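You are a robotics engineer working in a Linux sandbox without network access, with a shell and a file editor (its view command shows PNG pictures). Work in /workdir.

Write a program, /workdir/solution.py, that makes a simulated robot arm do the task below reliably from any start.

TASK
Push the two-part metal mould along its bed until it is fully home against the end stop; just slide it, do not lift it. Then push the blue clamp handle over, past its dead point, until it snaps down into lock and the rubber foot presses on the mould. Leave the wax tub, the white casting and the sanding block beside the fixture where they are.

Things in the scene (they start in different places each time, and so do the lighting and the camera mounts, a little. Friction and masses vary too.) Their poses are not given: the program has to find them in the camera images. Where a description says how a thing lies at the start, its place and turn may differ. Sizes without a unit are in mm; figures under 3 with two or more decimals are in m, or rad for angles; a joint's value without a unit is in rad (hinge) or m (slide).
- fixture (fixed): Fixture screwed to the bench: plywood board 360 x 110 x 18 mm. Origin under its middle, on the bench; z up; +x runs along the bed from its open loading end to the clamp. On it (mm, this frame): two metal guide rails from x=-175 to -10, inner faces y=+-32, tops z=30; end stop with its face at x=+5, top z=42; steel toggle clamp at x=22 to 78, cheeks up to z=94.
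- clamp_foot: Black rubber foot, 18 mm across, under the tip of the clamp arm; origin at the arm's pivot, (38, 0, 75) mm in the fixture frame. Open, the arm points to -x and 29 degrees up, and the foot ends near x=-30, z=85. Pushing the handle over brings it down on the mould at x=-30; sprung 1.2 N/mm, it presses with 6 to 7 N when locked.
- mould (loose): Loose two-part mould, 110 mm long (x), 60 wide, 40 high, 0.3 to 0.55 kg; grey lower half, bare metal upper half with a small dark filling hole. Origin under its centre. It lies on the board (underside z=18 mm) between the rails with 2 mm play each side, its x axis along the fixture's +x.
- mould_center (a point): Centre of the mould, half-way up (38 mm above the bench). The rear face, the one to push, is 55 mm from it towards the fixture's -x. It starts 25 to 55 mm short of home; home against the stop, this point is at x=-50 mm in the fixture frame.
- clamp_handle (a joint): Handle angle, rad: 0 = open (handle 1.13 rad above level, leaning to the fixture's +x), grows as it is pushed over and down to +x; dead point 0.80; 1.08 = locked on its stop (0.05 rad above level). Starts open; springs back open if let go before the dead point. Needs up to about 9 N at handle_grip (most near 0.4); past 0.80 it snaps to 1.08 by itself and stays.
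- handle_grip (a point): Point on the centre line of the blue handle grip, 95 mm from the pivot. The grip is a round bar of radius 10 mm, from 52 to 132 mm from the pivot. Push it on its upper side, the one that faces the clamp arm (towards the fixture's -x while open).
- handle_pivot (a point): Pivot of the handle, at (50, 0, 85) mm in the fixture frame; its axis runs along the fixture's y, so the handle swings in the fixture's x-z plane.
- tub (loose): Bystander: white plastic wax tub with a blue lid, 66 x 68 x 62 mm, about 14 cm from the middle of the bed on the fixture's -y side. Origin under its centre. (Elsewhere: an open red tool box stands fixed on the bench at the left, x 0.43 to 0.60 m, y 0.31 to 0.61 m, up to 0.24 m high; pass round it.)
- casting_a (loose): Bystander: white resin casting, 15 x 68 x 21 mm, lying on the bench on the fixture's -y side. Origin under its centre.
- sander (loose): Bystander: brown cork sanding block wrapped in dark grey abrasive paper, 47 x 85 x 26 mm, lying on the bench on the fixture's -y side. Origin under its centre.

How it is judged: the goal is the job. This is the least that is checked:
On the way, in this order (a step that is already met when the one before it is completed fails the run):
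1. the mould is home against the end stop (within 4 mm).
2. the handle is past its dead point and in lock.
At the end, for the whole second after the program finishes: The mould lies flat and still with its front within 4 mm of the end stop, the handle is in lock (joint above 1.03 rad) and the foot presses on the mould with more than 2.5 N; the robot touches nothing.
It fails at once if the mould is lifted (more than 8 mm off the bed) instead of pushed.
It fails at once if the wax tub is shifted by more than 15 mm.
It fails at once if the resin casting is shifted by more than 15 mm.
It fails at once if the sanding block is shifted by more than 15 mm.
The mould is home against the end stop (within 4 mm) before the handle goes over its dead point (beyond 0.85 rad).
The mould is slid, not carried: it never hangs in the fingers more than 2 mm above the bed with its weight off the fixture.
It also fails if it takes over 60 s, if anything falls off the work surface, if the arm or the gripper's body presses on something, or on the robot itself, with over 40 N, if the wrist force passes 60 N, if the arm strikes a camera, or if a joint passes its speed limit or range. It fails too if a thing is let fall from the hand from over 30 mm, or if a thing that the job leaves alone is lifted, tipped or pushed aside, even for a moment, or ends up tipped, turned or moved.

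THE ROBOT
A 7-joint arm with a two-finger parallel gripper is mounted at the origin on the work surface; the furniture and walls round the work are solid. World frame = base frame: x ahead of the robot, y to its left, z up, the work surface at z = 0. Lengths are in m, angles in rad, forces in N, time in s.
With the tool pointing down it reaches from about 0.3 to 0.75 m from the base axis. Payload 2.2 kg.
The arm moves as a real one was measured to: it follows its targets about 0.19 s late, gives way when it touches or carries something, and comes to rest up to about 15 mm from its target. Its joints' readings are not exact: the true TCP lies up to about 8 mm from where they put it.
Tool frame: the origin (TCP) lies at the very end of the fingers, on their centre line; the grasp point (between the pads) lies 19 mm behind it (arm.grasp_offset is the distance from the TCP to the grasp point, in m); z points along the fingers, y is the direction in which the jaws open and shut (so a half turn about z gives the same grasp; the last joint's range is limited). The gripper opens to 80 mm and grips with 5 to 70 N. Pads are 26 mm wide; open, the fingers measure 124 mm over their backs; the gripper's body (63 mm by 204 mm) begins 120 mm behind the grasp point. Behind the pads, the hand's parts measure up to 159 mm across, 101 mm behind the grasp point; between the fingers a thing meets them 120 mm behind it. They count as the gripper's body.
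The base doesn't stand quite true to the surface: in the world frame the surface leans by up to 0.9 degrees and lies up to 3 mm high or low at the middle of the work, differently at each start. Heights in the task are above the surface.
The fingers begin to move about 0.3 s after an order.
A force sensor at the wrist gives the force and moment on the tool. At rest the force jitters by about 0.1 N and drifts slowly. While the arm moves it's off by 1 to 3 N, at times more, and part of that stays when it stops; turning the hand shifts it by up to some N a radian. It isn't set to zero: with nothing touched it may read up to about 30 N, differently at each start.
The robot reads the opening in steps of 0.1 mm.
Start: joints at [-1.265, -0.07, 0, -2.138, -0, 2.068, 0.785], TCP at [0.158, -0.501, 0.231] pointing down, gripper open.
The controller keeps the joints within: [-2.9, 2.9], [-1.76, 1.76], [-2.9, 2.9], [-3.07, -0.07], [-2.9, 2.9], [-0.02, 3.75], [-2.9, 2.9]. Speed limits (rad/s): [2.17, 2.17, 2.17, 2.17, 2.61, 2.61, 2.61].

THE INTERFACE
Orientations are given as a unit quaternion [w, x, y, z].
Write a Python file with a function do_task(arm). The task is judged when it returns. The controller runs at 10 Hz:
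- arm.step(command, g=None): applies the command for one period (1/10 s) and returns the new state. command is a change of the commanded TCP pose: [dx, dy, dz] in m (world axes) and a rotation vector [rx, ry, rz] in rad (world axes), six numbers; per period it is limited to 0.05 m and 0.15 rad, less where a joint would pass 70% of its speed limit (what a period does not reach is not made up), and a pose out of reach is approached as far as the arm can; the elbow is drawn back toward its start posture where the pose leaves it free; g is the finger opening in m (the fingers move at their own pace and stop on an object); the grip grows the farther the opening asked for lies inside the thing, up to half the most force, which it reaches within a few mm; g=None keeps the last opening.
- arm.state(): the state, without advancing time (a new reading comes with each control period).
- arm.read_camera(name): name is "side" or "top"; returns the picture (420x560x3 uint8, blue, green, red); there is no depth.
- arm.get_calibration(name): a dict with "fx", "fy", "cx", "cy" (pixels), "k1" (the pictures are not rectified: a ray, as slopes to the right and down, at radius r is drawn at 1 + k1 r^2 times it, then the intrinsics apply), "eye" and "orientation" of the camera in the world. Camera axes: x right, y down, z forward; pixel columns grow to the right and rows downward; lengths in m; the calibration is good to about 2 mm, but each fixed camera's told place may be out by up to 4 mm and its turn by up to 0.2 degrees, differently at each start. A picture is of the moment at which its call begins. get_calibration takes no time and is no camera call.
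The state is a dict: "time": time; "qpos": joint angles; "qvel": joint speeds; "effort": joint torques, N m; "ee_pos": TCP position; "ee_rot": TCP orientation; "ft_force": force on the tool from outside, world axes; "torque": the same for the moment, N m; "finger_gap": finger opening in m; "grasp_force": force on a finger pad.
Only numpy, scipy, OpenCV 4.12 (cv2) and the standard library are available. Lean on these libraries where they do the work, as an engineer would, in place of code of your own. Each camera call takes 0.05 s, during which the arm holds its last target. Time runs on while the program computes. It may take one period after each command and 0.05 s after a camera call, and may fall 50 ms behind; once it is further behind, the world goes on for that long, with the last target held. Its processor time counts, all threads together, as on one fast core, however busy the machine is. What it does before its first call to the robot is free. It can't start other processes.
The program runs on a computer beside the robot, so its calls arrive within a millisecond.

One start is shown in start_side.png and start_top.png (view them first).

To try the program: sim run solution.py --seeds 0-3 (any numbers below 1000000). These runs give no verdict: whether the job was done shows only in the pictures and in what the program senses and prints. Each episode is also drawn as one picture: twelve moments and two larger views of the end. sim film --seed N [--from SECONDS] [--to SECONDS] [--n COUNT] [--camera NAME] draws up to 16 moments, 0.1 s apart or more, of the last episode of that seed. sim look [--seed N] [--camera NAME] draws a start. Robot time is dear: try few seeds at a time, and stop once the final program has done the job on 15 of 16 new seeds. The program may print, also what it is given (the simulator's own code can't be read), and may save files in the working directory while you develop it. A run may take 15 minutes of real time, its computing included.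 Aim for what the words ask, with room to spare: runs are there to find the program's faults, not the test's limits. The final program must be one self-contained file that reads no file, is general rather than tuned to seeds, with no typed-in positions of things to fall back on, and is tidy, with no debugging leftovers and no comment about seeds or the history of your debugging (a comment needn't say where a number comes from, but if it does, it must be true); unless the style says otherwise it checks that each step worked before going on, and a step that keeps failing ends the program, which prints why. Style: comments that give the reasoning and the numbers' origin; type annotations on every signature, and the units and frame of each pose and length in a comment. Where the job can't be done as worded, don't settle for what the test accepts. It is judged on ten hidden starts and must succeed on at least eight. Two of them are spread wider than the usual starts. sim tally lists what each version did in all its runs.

View /workdir/start_side.png

View /workdir/start_top.png

```bash
cd /workdir; ls -la; sim --help; nproc; python3 -V
```

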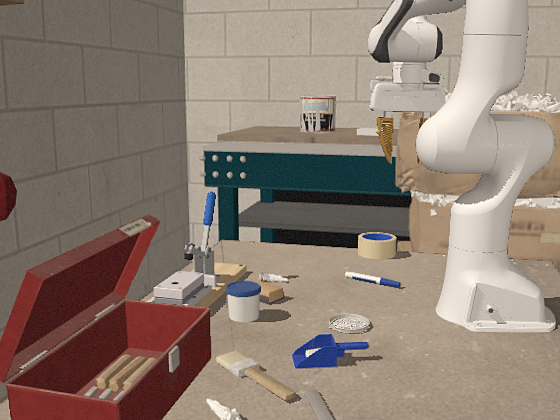

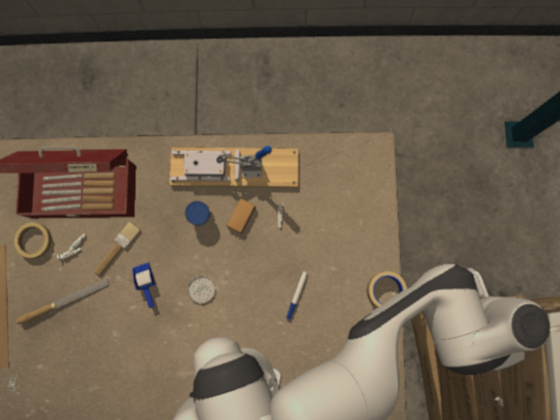

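```text
total 680
drwxr-xr-x  3 agent agent   4096 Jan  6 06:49 .
drwxr-xr-x 23 root  root    4096 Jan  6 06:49 ..
drwxr-xr-x  2 agent agent   4096 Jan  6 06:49 pics
-rw-r--r--  1 agent agent 393047 Jan  1  1970 start_side.png
-rw-r--r--  1 agent agent 287155 Jan  1  1970 start_top.png
usage: sim [-h] {run,look,film,tally} ...

positional arguments:
  {run,look,film,tally}

options:
  -h, --help            show this help message and exit
4
Python 3.13.15
```

```bash
cd /workdir; sim run --help; sim look --help; sim film --help; for s in 1 2; do sim look --seed $s; done; ls pics
```

```text
usage: sim run [-h] [--seeds SEEDS] [--film] program

positional arguments:
  program

options:
  -h, --help     show this help message and exit
  --seeds SEEDS
  --film
usage: sim look [-h] [--seed SEED] [--camera CAMERA]

options:
  -h, --help       show this help message and exit
  --seed SEED
  --camera CAMERA
usage: sim film [-h] [--seed SEED] [--from START] [--to STOP] [--n N]
                [--camera CAMERA]

options:
  -h, --help       show this help message and exit
  --seed SEED
  --from START
  --to STOP
  --n N
  --camera CAMERA
picture: /workdir/pics/look_1.png
picture: /workdir/pics/look_2.png
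look_1.png
look_2.png
```

```bash
cd /workdir; mkdir -p data; cat > probe.py <<'E'
import numpy as np, cv2, pickle, os, time
def do_task(arm):
    d={n:(arm.read_camera(n),arm.get_calibration(n)) for n in('top','side')}
    d['top2']=arm.read_camera('top')
    d['state']=arm.state()
    k=len(os.listdir('/workdir/data'))
    pickle.dump(d,open(f'/workdir/data/p{time.time():.3f}_{os.getpid()}.pkl','wb'))
    print(d['top'][1],d['side'][1],d['state'])
E
sim run probe.py --seeds 0-7; ls data pics
```

```text
seed 0: ran (1.45 s)
  peaks (forces smoothed over 0.04 s; joint_speed as a share of its limit): {'wrist_N': 0.05, 'joint_speed': 0.0}
  printed:
    {'fx': 523.1731516044747, 'fy': 523.1731516044747, 'cx': 279.72259887116417, 'cy': 212.08344452198753, 'k1': -0.06517192705041779, 'eye': array([ 0.22236735, -0.0906161 ,  1.42141695]), 'orientation': array([-0.05956943,  0.70602262, -0.70352155,  0.05514494])} {'fx': 590.6333042928413, 'fy': 590.6333042928413, 'cx': 281.5893019566969, 'cy': 220.91833929827433, 'k1': -0.08403871635318341, 'eye': array([0.09487629, 1.15089203, 0.42816969]), 'orientation': array([ 0.08291856, -0.09096612,  0.77788971, -0.61622827])} {'time': 0.15, 'qpos': array([-1.26496411e+00, -7.10037949e-02, -4.08550923e-06, -2.14159409e+00,
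           -3.31867827e-05,  2.06794177e+00,  7.85007636e-01]), 'qvel': array([-5.26895210e-04, -7.63719529e-06, -3.91092625e-04,  2.54324067e-04,
            4.39916857e-04, -6.46265199e-04, -8.58471524e-04]), 'effort': array([-5.40611395e-02, -2.76889642e+01, -1.15591110e-01,  2.31029313e+01,
            5.84474321e-01,  2.49845796e+00, -9.00073974e-04]), 'ee_pos': array([ 0.15764384, -0.49931921,  0.22990343]), 'ee_rot': array([-7.71193934e-04,  8.06563253e-01, -5.91146314e-01, -1.07662955e-03]), 'ft_force': array([  8.82851104,  17.13261897, -28.81924926]), 'torque': array([ 0.55879097, -0.00893117,  0.16174636]), 'grasp_force': 0.0, 'finger_gap': 0.08046}
seed 1: ran (1.45 s)
  peaks (forces smoothed over 0.04 s; joint_speed as a share of its limit): {'wrist_N': 0.08, 'joint_speed': 0.0}
  printed:
    {'fx': 523.1731516044747, 'fy': 523.1731516044747, 'cx': 279.72259887116417, 'cy': 212.08344452198753, 'k1': -0.06517192705041779, 'eye': array([ 0.24184568, -0.08903105,  1.41794162]), 'orientation': array([ 0.04166156, -0.69906701,  0.7122886 , -0.04705927])} {'fx': 590.6333042928413, 'fy': 590.6333042928413, 'cx': 281.5893019566969, 'cy': 220.91833929827433, 'k1': -0.08403871635318341, 'eye': array([0.11775385, 1.15998391, 0.44062245]), 'orientation': array([ 0.06896515, -0.09157968,  0.78317054, -0.61114718])} {'time': 0.15, 'qpos': array([-1.26502224e+00, -7.10632102e-02,  6.18143032e-06, -2.14162776e+00,
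           -1.33942851e-05,  2.06796126e+00,  7.85000280e-01]), 'qvel': array([ 2.25085948e-04, -1.19731068e-03, -1.69950241e-05, -4.15187739e-04,
            3.87663227e-04,  4.16932120e-04,  2.70159106e-04]), 'effort': array([ 3.57038281e-01, -2.78263164e+01,  2.86755912e-01,  2.30634465e+01,
            5.63833000e-01,  2.52798058e+00,  9.24714694e-03]), 'ee_pos': array([ 0.15762362, -0.49932343,  0.22992062]), 'ee_rot': array([-7.64570480e-04,  8.06548499e-01, -5.91166494e-01, -1.05344439e-03]), 'ft_force': array([  2.62875141, -16.0919763 ,  -7.34346761]), 'torque': array([ 0.03578066, -0.00999419,  0.02962601]), 'grasp_force': 0.0, 'finger_gap': 0.08046}
seed 2: ran (1.45 s)
  peaks (forces smoothed over 0.04 s; joint_speed as a share of its limit): {'wrist_N': 0.05, 'joint_speed': 0.0}
  printed:
    {'fx': 523.1731516044747, 'fy': 523.1731516044747, 'cx': 279.72259887116417, 'cy': 212.08344452198753, 'k1': -0.06517192705041779, 'eye': array([ 0.20496115, -0.1117675 ,  1.44107851]), 'orientation': array([ 0.06173544, -0.69411907,  0.71538238, -0.05114187])} {'fx': 590.6333042928413, 'fy': 590.6333042928413, 'cx': 281.5893019566969, 'cy': 220.91833929827433, 'k1': -0.08403871635318341, 'eye': array([0.11566483, 1.14877706, 0.44424142]), 'orientation': array([ 0.08729749, -0.08860285,  0.78220888, -0.61047355])} {'time': 0.15, 'qpos': array([-1.26495660e+00, -7.10398342e-02,  3.89321579e-05, -2.14165518e+00,
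            1.03099650e-05,  2.06793282e+00,  7.85046035e-01]), 'qvel': array([-8.92935905e-04,  4.94519303e-04, -3.78729502e-05, -2.41754099e-04,
           -9.32241429e-04,  5.22289767e-04, -6.95217461e-04]), 'effort': array([-1.48975570e-01, -2.76630089e+01, -2.29109297e-01,  2.31029804e+01,
            5.36326736e-01,  2.53371430e+00, -1.34291046e-02]), 'ee_pos': array([ 0.15767083, -0.49928448,  0.22989318]), 'ee_rot': array([-7.95374014e-04,  8.06560639e-01, -5.91149843e-01, -1.07999090e-03]), 'ft_force': array([ -0.70822905,  -6.2587426 , -24.57217585]), 'torque': array([ 0.1430948 , -0.37858001,  0.08662203]), 'grasp_force': 0.0, 'finger_gap': 0.08046}
seed 3: ran (1.5 s, 0.05 s of it while the program computed)
  peaks (forces smoothed over 0.04 s; joint_speed as a share of its limit): {'wrist_N': 0.06, 'joint_speed': 0.0}
  printed:
    {'fx': 523.1731516044747, 'fy': 523.1731516044747, 'cx': 279.72259887116417, 'cy': 212.08344452198753, 'k1': -0.06517192705041779, 'eye': array([ 0.20288209, -0.10351064,  1.43213316]), 'orientation': array([ 0.05975156, -0.70018275,  0.70945783, -0.05332414])} {'fx': 590.6333042928413, 'fy': 590.6333042928413, 'cx': 281.5893019566969, 'cy': 220.91833929827433, 'k1': -0.08403871635318341, 'eye': array([0.0880636 , 1.1481428 , 0.42706525]), 'orientation': array([ 0.07835704, -0.10954183,  0.77897912, -0.61241513])} {'time': 0.15, 'qpos': array([-1.26492230e+00, -7.09414222e-02,  1.72462167e-05, -2.14167322e+00,
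           -7.05691518e-06,  2.06788826e+00,  7.84994593e-01]), 'qvel': array([-0.00047109, -0.00033242,  0.00029094,  0.00033479,  0.00033064,
            0.00038642,  0.00064758]), 'effort': array([ -0.41773688, -27.92292455,  -0.51265003,  23.04077143,
             0.55534088,   2.47371492,  -0.03032696]), 'ee_pos': array([ 0.1576639 , -0.49925339,  0.22982941]), 'ee_rot': array([-0.00083745,  0.80658195, -0.59112057, -0.00114896]), 'ft_force': array([ 8.01853655, -0.15440482,  0.4709895 ]), 'torque': array([-0.01122701, -0.10232778,  0.0602808 ]), 'grasp_force': 0.0, 'finger_gap': 0.08046}
seed 4: ran (1.45 s)
  peaks (forces smoothed over 0.04 s; joint_speed as a share of its limit): {'wrist_N': 0.09, 'joint_speed': 0.0}
  printed:
    {'fx': 523.1731516044747, 'fy': 523.1731516044747, 'cx': 279.72259887116417, 'cy': 212.08344452198753, 'k1': -0.06517192705041779, 'eye': array([ 0.23849743, -0.08795296,  1.41782788]), 'orientation': array([ 0.05169743, -0.69404808,  0.71569522, -0.05835237])} {'fx': 590.6333042928413, 'fy': 590.6333042928413, 'cx': 281.5893019566969, 'cy': 220.91833929827433, 'k1': -0.08403871635318341, 'eye': array([0.10529088, 1.16274813, 0.44093292]), 'orientation': array([ 0.0679861 , -0.11338953,  0.77464261, -0.61842504])} {'time': 0.15, 'qpos': array([-1.26500048e+00, -7.10247229e-02,  5.45765287e-05, -2.14156016e+00,
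           -4.48050703e-05,  2.06788448e+00,  7.84990183e-01]), 'qvel': array([ 0.00029604,  0.0001302 ,  0.0009379 , -0.0002111 , -0.00012159,
            0.0008587 ,  0.000167  ]), 'effort': array([ 2.75728344e-01, -2.79271747e+01,  2.00206814e-01,  2.30405160e+01,
            5.70327053e-01,  2.51001744e+00, -1.70295859e-02]), 'ee_pos': array([ 0.1576515 , -0.49931537,  0.22992512]), 'ee_rot': array([-7.66119031e-04,  8.06576595e-01, -5.91128108e-01, -1.08186372e-03]), 'ft_force': array([-19.81222849,  -1.62848048,  -6.03527222]), 'torque': array([-0.10009801,  0.54723399,  0.15671049]), 'grasp_force': 0.0, 'finger_gap': 0.08046}
seed 5: ran (1.5 s, 0.05 s of it while the program computed)
  peaks (forces smoothed over 0.04 s; joint_speed as a share of its limit): {'wrist_N': 0.05, 'joint_speed': 0.0}
  printed:
    {'fx': 523.1731516044747, 'fy': 523.1731516044747, 'cx': 279.72259887116417, 'cy': 212.08344452198753, 'k1': -0.06517192705041779, 'eye': array([ 0.20022285, -0.10973946,  1.44173729]), 'orientation': array([ 0.0634263 , -0.69771807,  0.71135025, -0.05610193])} {'fx': 590.6333042928413, 'fy': 590.6333042928413, 'cx': 281.5893019566969, 'cy': 220.91833929827433, 'k1': -0.08403871635318341, 'eye': array([0.1244699 , 1.14408186, 0.4379496 ]), 'orientation': array([ 0.07949051, -0.08315825,  0.78518943, -0.60847639])} {'time': 0.2, 'qpos': array([-1.26498059e+00, -7.09707122e-02, -1.47979051e-05, -2.14160932e+00,
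            6.63053897e-05,  2.06796652e+00,  7.84961829e-01]), 'qvel': array([ 3.42651774e-04, -5.48245129e-04,  3.30293428e-04,  7.75140562e-04,
           -3.49657816e-04,  1.45449177e-04, -8.77924403e-06]), 'effort': array([-8.69408542e-02, -2.75595324e+01, -1.83121354e-01,  2.31250767e+01,
            5.53370416e-01,  2.52203479e+00, -4.55090944e-03]), 'ee_pos': array([ 0.15765176, -0.49931447,  0.2298812 ]), 'ee_rot': array([-0.00081374,  0.80655469, -0.59115797, -0.00106005]), 'ft_force': array([  4.01586584, -20.30544015,  -3.81399386]), 'torque': array([-1.3615276 , -0.14260269, -0.63798756]), 'grasp_force': 0.0, 'finger_gap': 0.08046}
seed 6: ran (1.45 s)
  peaks (forces smoothed over 0.04 s; joint_speed as a share of its limit): {'wrist_N': 0.05, 'joint_speed': 0.0}
  printed:
    {'fx': 523.1731516044747, 'fy': 523.1731516044747, 'cx': 279.72259887116417, 'cy': 212.08344452198753, 'k1': -0.06517192705041779, 'eye': array([ 0.22392711, -0.11414209,  1.44665778]), 'orientation': array([-0.05301679,  0.71317112, -0.69731298,  0.04827828])} {'fx': 590.6333042928413, 'fy': 590.6333042928413, 'cx': 281.5893019566969, 'cy': 220.91833929827433, 'k1': -0.08403871635318341, 'eye': array([0.1031759 , 1.1463302 , 0.44673611]), 'orientation': array([ 0.07388963, -0.10374152,  0.78375792, -0.60786638])} {'time': 0.15, 'qpos': array([-1.26500794e+00, -7.10153073e-02,  2.57105506e-05, -2.14162907e+00,
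            3.11674907e-05,  2.06793828e+00,  7.84923182e-01]), 'qvel': array([ 0.00017361, -0.00012248,  0.00034409,  0.00081522,  0.00011509,
           -0.00060588, -0.00011784]), 'effort': array([  0.26153893, -27.7790437 ,   0.1899379 ,  23.08463306,
             0.56717679,   2.51431981,  -0.0337329 ]), 'ee_pos': array([ 0.15764641, -0.49930294,  0.22989293]), 'ee_rot': array([-8.01157183e-04,  8.06574935e-01, -5.91130345e-01, -1.07138013e-03]), 'ft_force': array([-8.99690147, 22.69729916,  2.46533165]), 'torque': array([ 0.71142213,  0.34835195, -0.63867749]), 'grasp_force': 0.0, 'finger_gap': 0.08046}
seed 7: ran (1.45 s)
  peaks (forces smoothed over 0.04 s; joint_speed as a share of its limit): {'wrist_N': 0.05, 'joint_speed': 0.0}
  printed:
    {'fx': 523.1731516044747, 'fy': 523.1731516044747, 'cx': 279.72259887116417, 'cy': 212.08344452198753, 'k1': -0.06517192705041779, 'eye': array([ 0.21614636, -0.09741093,  1.41196068]), 'orientation': array([ 0.0482946 , -0.6995365 ,  0.71057785, -0.05827035])} {'fx': 590.6333042928413, 'fy': 590.6333042928413, 'cx': 281.5893019566969, 'cy': 220.91833929827433, 'k1': -0.08403871635318341, 'eye': array([0.09413364, 1.12923132, 0.42205927]), 'orientation': array([ 0.07662703, -0.10543274,  0.77493705, -0.61845356])} {'time': 0.15, 'qpos': array([-1.26505101e+00, -7.09792919e-02,  9.83605287e-07, -2.14162134e+00,
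           -8.48183069e-06,  2.06794581e+00,  7.85000079e-01]), 'qvel': array([-4.61137750e-04,  2.72085581e-04, -4.47591938e-04, -1.84952538e-04,
           -4.20222841e-04,  9.46703107e-04, -3.99684098e-05]), 'effort': array([-2.67288171e-01, -2.76763460e+01, -3.47000414e-01,  2.31041523e+01,
            5.69882157e-01,  2.53329591e+00, -2.89219874e-03]), 'ee_pos': array([ 0.15760455, -0.49931817,  0.22987831]), 'ee_rot': array([-7.93951074e-04,  8.06537777e-01, -5.91181018e-01, -1.08952853e-03]), 'ft_force': array([  4.78737417, -16.03630209,   1.70675621]), 'torque': array([-0.38306277, -0.12870067, -0.14543482]), 'grasp_force': 0.0, 'finger_gap': 0.08046}
8 run
data:
p1799218303.542_913.pkl
p1799218303.563_914.pkl
p1799218304.548_912.pkl
p1799218304.717_911.pkl
p1799218327.673_946.pkl
p1799218328.488_943.pkl
p1799218332.687_949.pkl
p1799218333.896_952.pkl

pics:
look_1.png
look_2.png
```

```bash
cd /workdir; cat > ren.py <<'E'
import pickle,glob,os,numpy as np,cv2
eyes=[0.22236735,0.24184568,0.20496115,0.20288209,0.23849743,0.20022285,0.22392711,0.21614636]
for f in glob.glob('data/p*.pkl'):
    d=pickle.load(open(f,'rb'))
    k=int(np.argmin(np.abs(np.array(eyes)-d['top'][1]['eye'][0]))); os.rename(f,f'data/s{k}.pkl')
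T=[];S=[]
for k in range(8):
    d=pickle.load(open(f'data/s{k}.pkl','rb'))
    print(np.std(d['top'][0].astype(float)-d['top2']))
    T.append(cv2.resize(d['top'][0][110:250,120:360],None,fx=3.5,fy=3.5,interpolation=cv2.INTER_CUBIC))
    S.append(cv2.resize(d['side'][0][170:340,110:310],None,fx=2.5,fy=2.5,interpolation=cv2.INTER_CUBIC))
cv2.imwrite('T.png',np.vstack([np.hstack(T[i:i+2]) for i in range(0,8,2)]))
cv2.imwrite('S.png',np.vstack([np.hstack(S[i:i+4]) for i in range(0,8,4)]))
E
python3 ren.py
```

View /workdir/T.png

View /workdir/S.png

```text
1.1331625790857711
1.1987096022331085
1.1852866185680428
1.1480395572061939
1.194978377670898
1.2357369937176195
1.2367827478026039
1.2811492817261132
```

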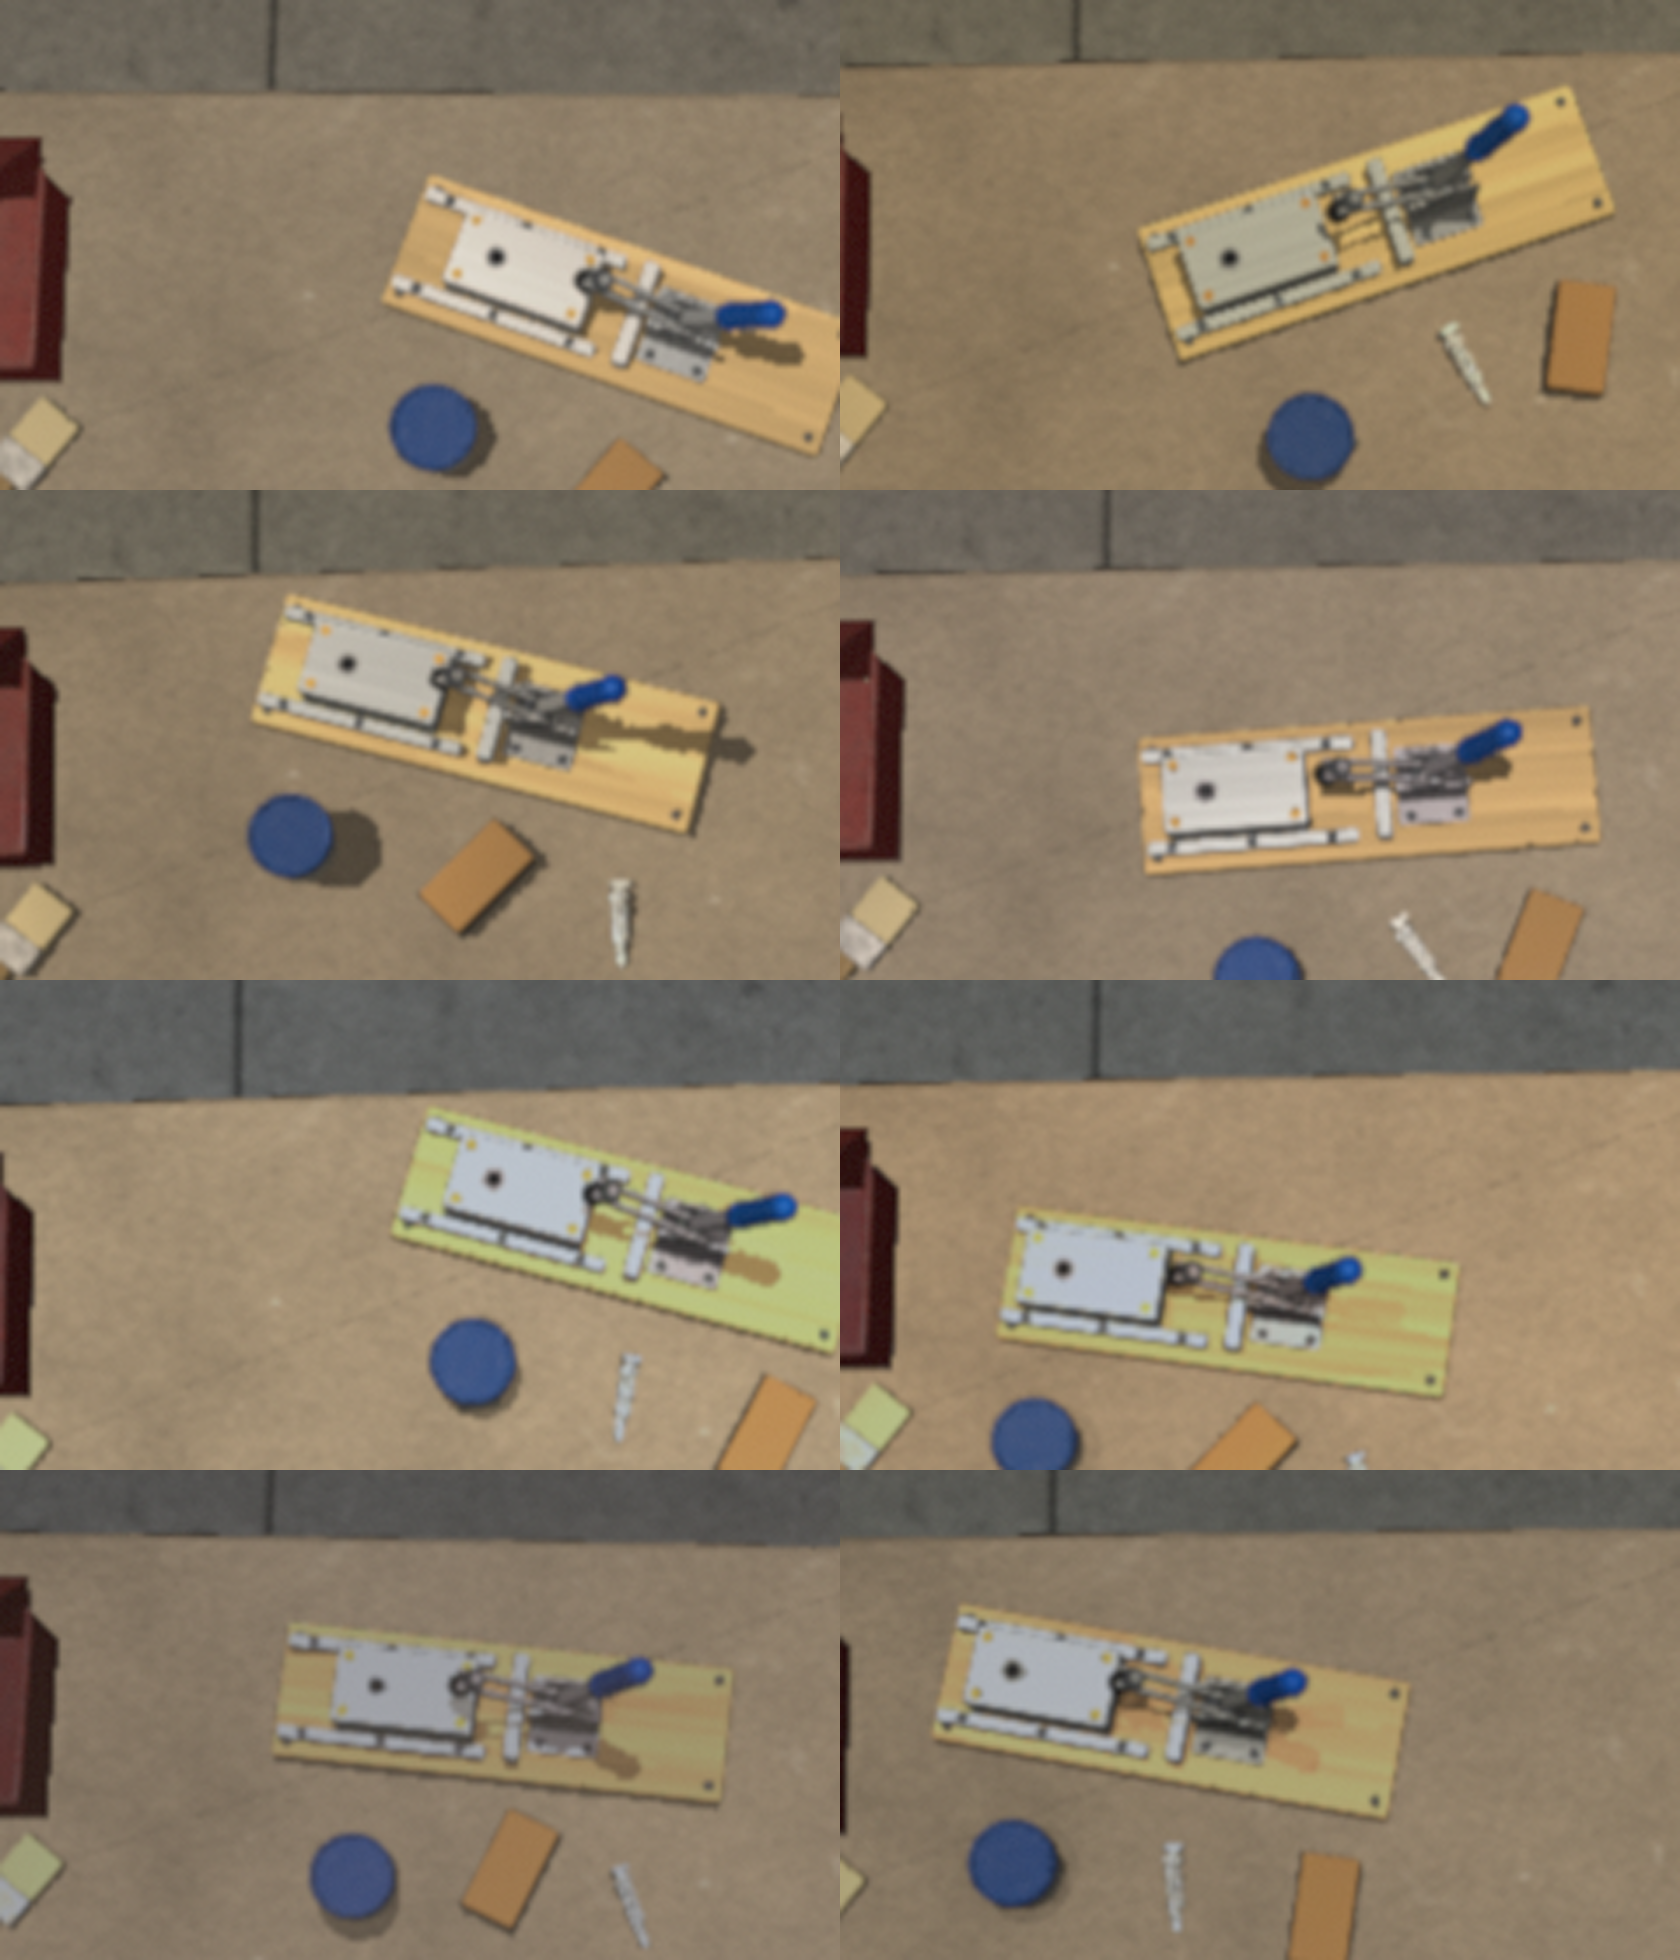

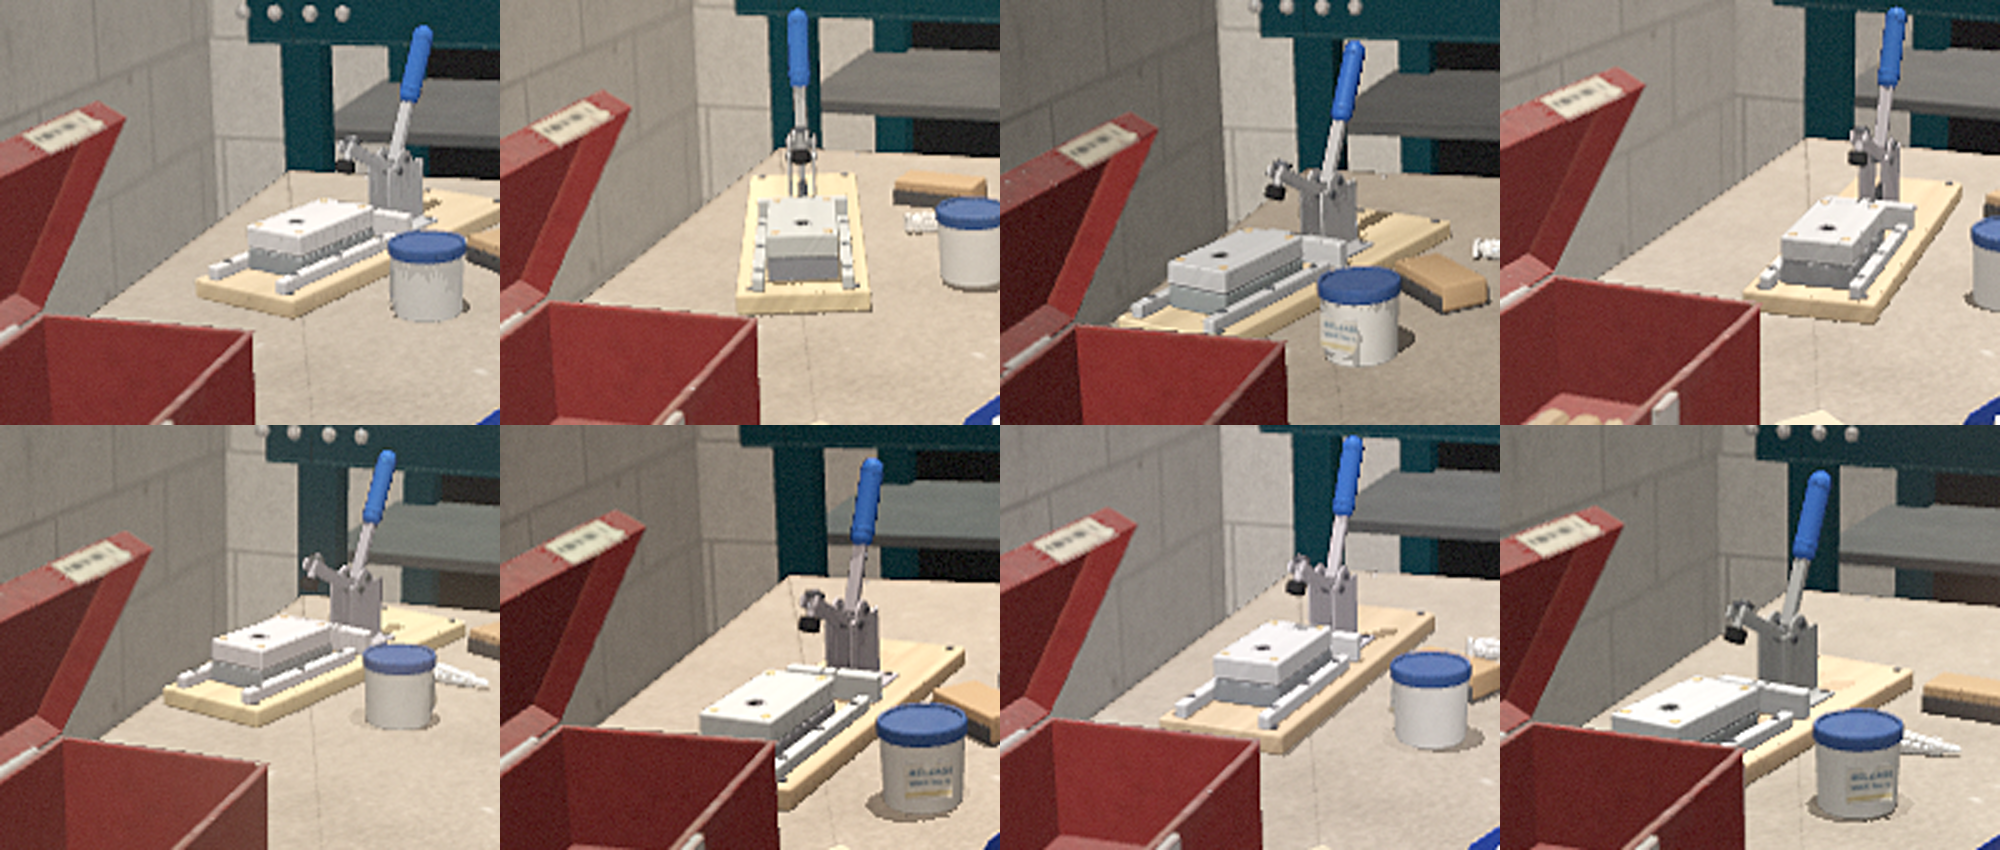

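```bash
cd /workdir; cat > vis.py <<'E'
import numpy as np, cv2, pickle
from scipy.spatial.transform import Rotation as R
def proj(c,P):
    Rm=R.from_quat(c['orientation'],scalar_first=True).as_matrix()
    q=(P-c['eye'])@Rm; s=q[...,:2]/q[...,2:]
    s=s*(1+c['k1']*(s**2).sum(-1,keepdims=True))
    return s*[c['fx'],c['fy']]+[c['cx'],c['cy']]
if __name__=='__main__':
  out=[]
  for k in range(8):
    d=pickle.load(open(f'data/s{k}.pkl','rb')); im,c=d['top']
    X,Y=np.meshgrid(np.arange(.8,.25,-.002),np.arange(.4,-.45,-.002),indexing='ij')
    uv=proj(c,np.dstack([X,Y,X*0+.018])).astype(np.float32)
    r=cv2.remap(im,uv,None,cv2.INTER_LINEAR)
    f=r.astype(float)
    yel=(f[...,1]-f[...,0])/(f[...,1]+f[...,0]+20)
    gb=f[...,1]-f[...,0]
    g=lambda a:cv2.cvtColor(np.clip(a,0,255).astype(np.uint8),cv2.COLOR_GRAY2BGR)
    out.append(np.hstack([r,g(yel*800)]))
  cv2.imwrite('T.png',np.vstack([np.hstack(out[i:i+2]) for i in range(0,8,2)]))
E
python3 vis.py
```

View /workdir/T.png

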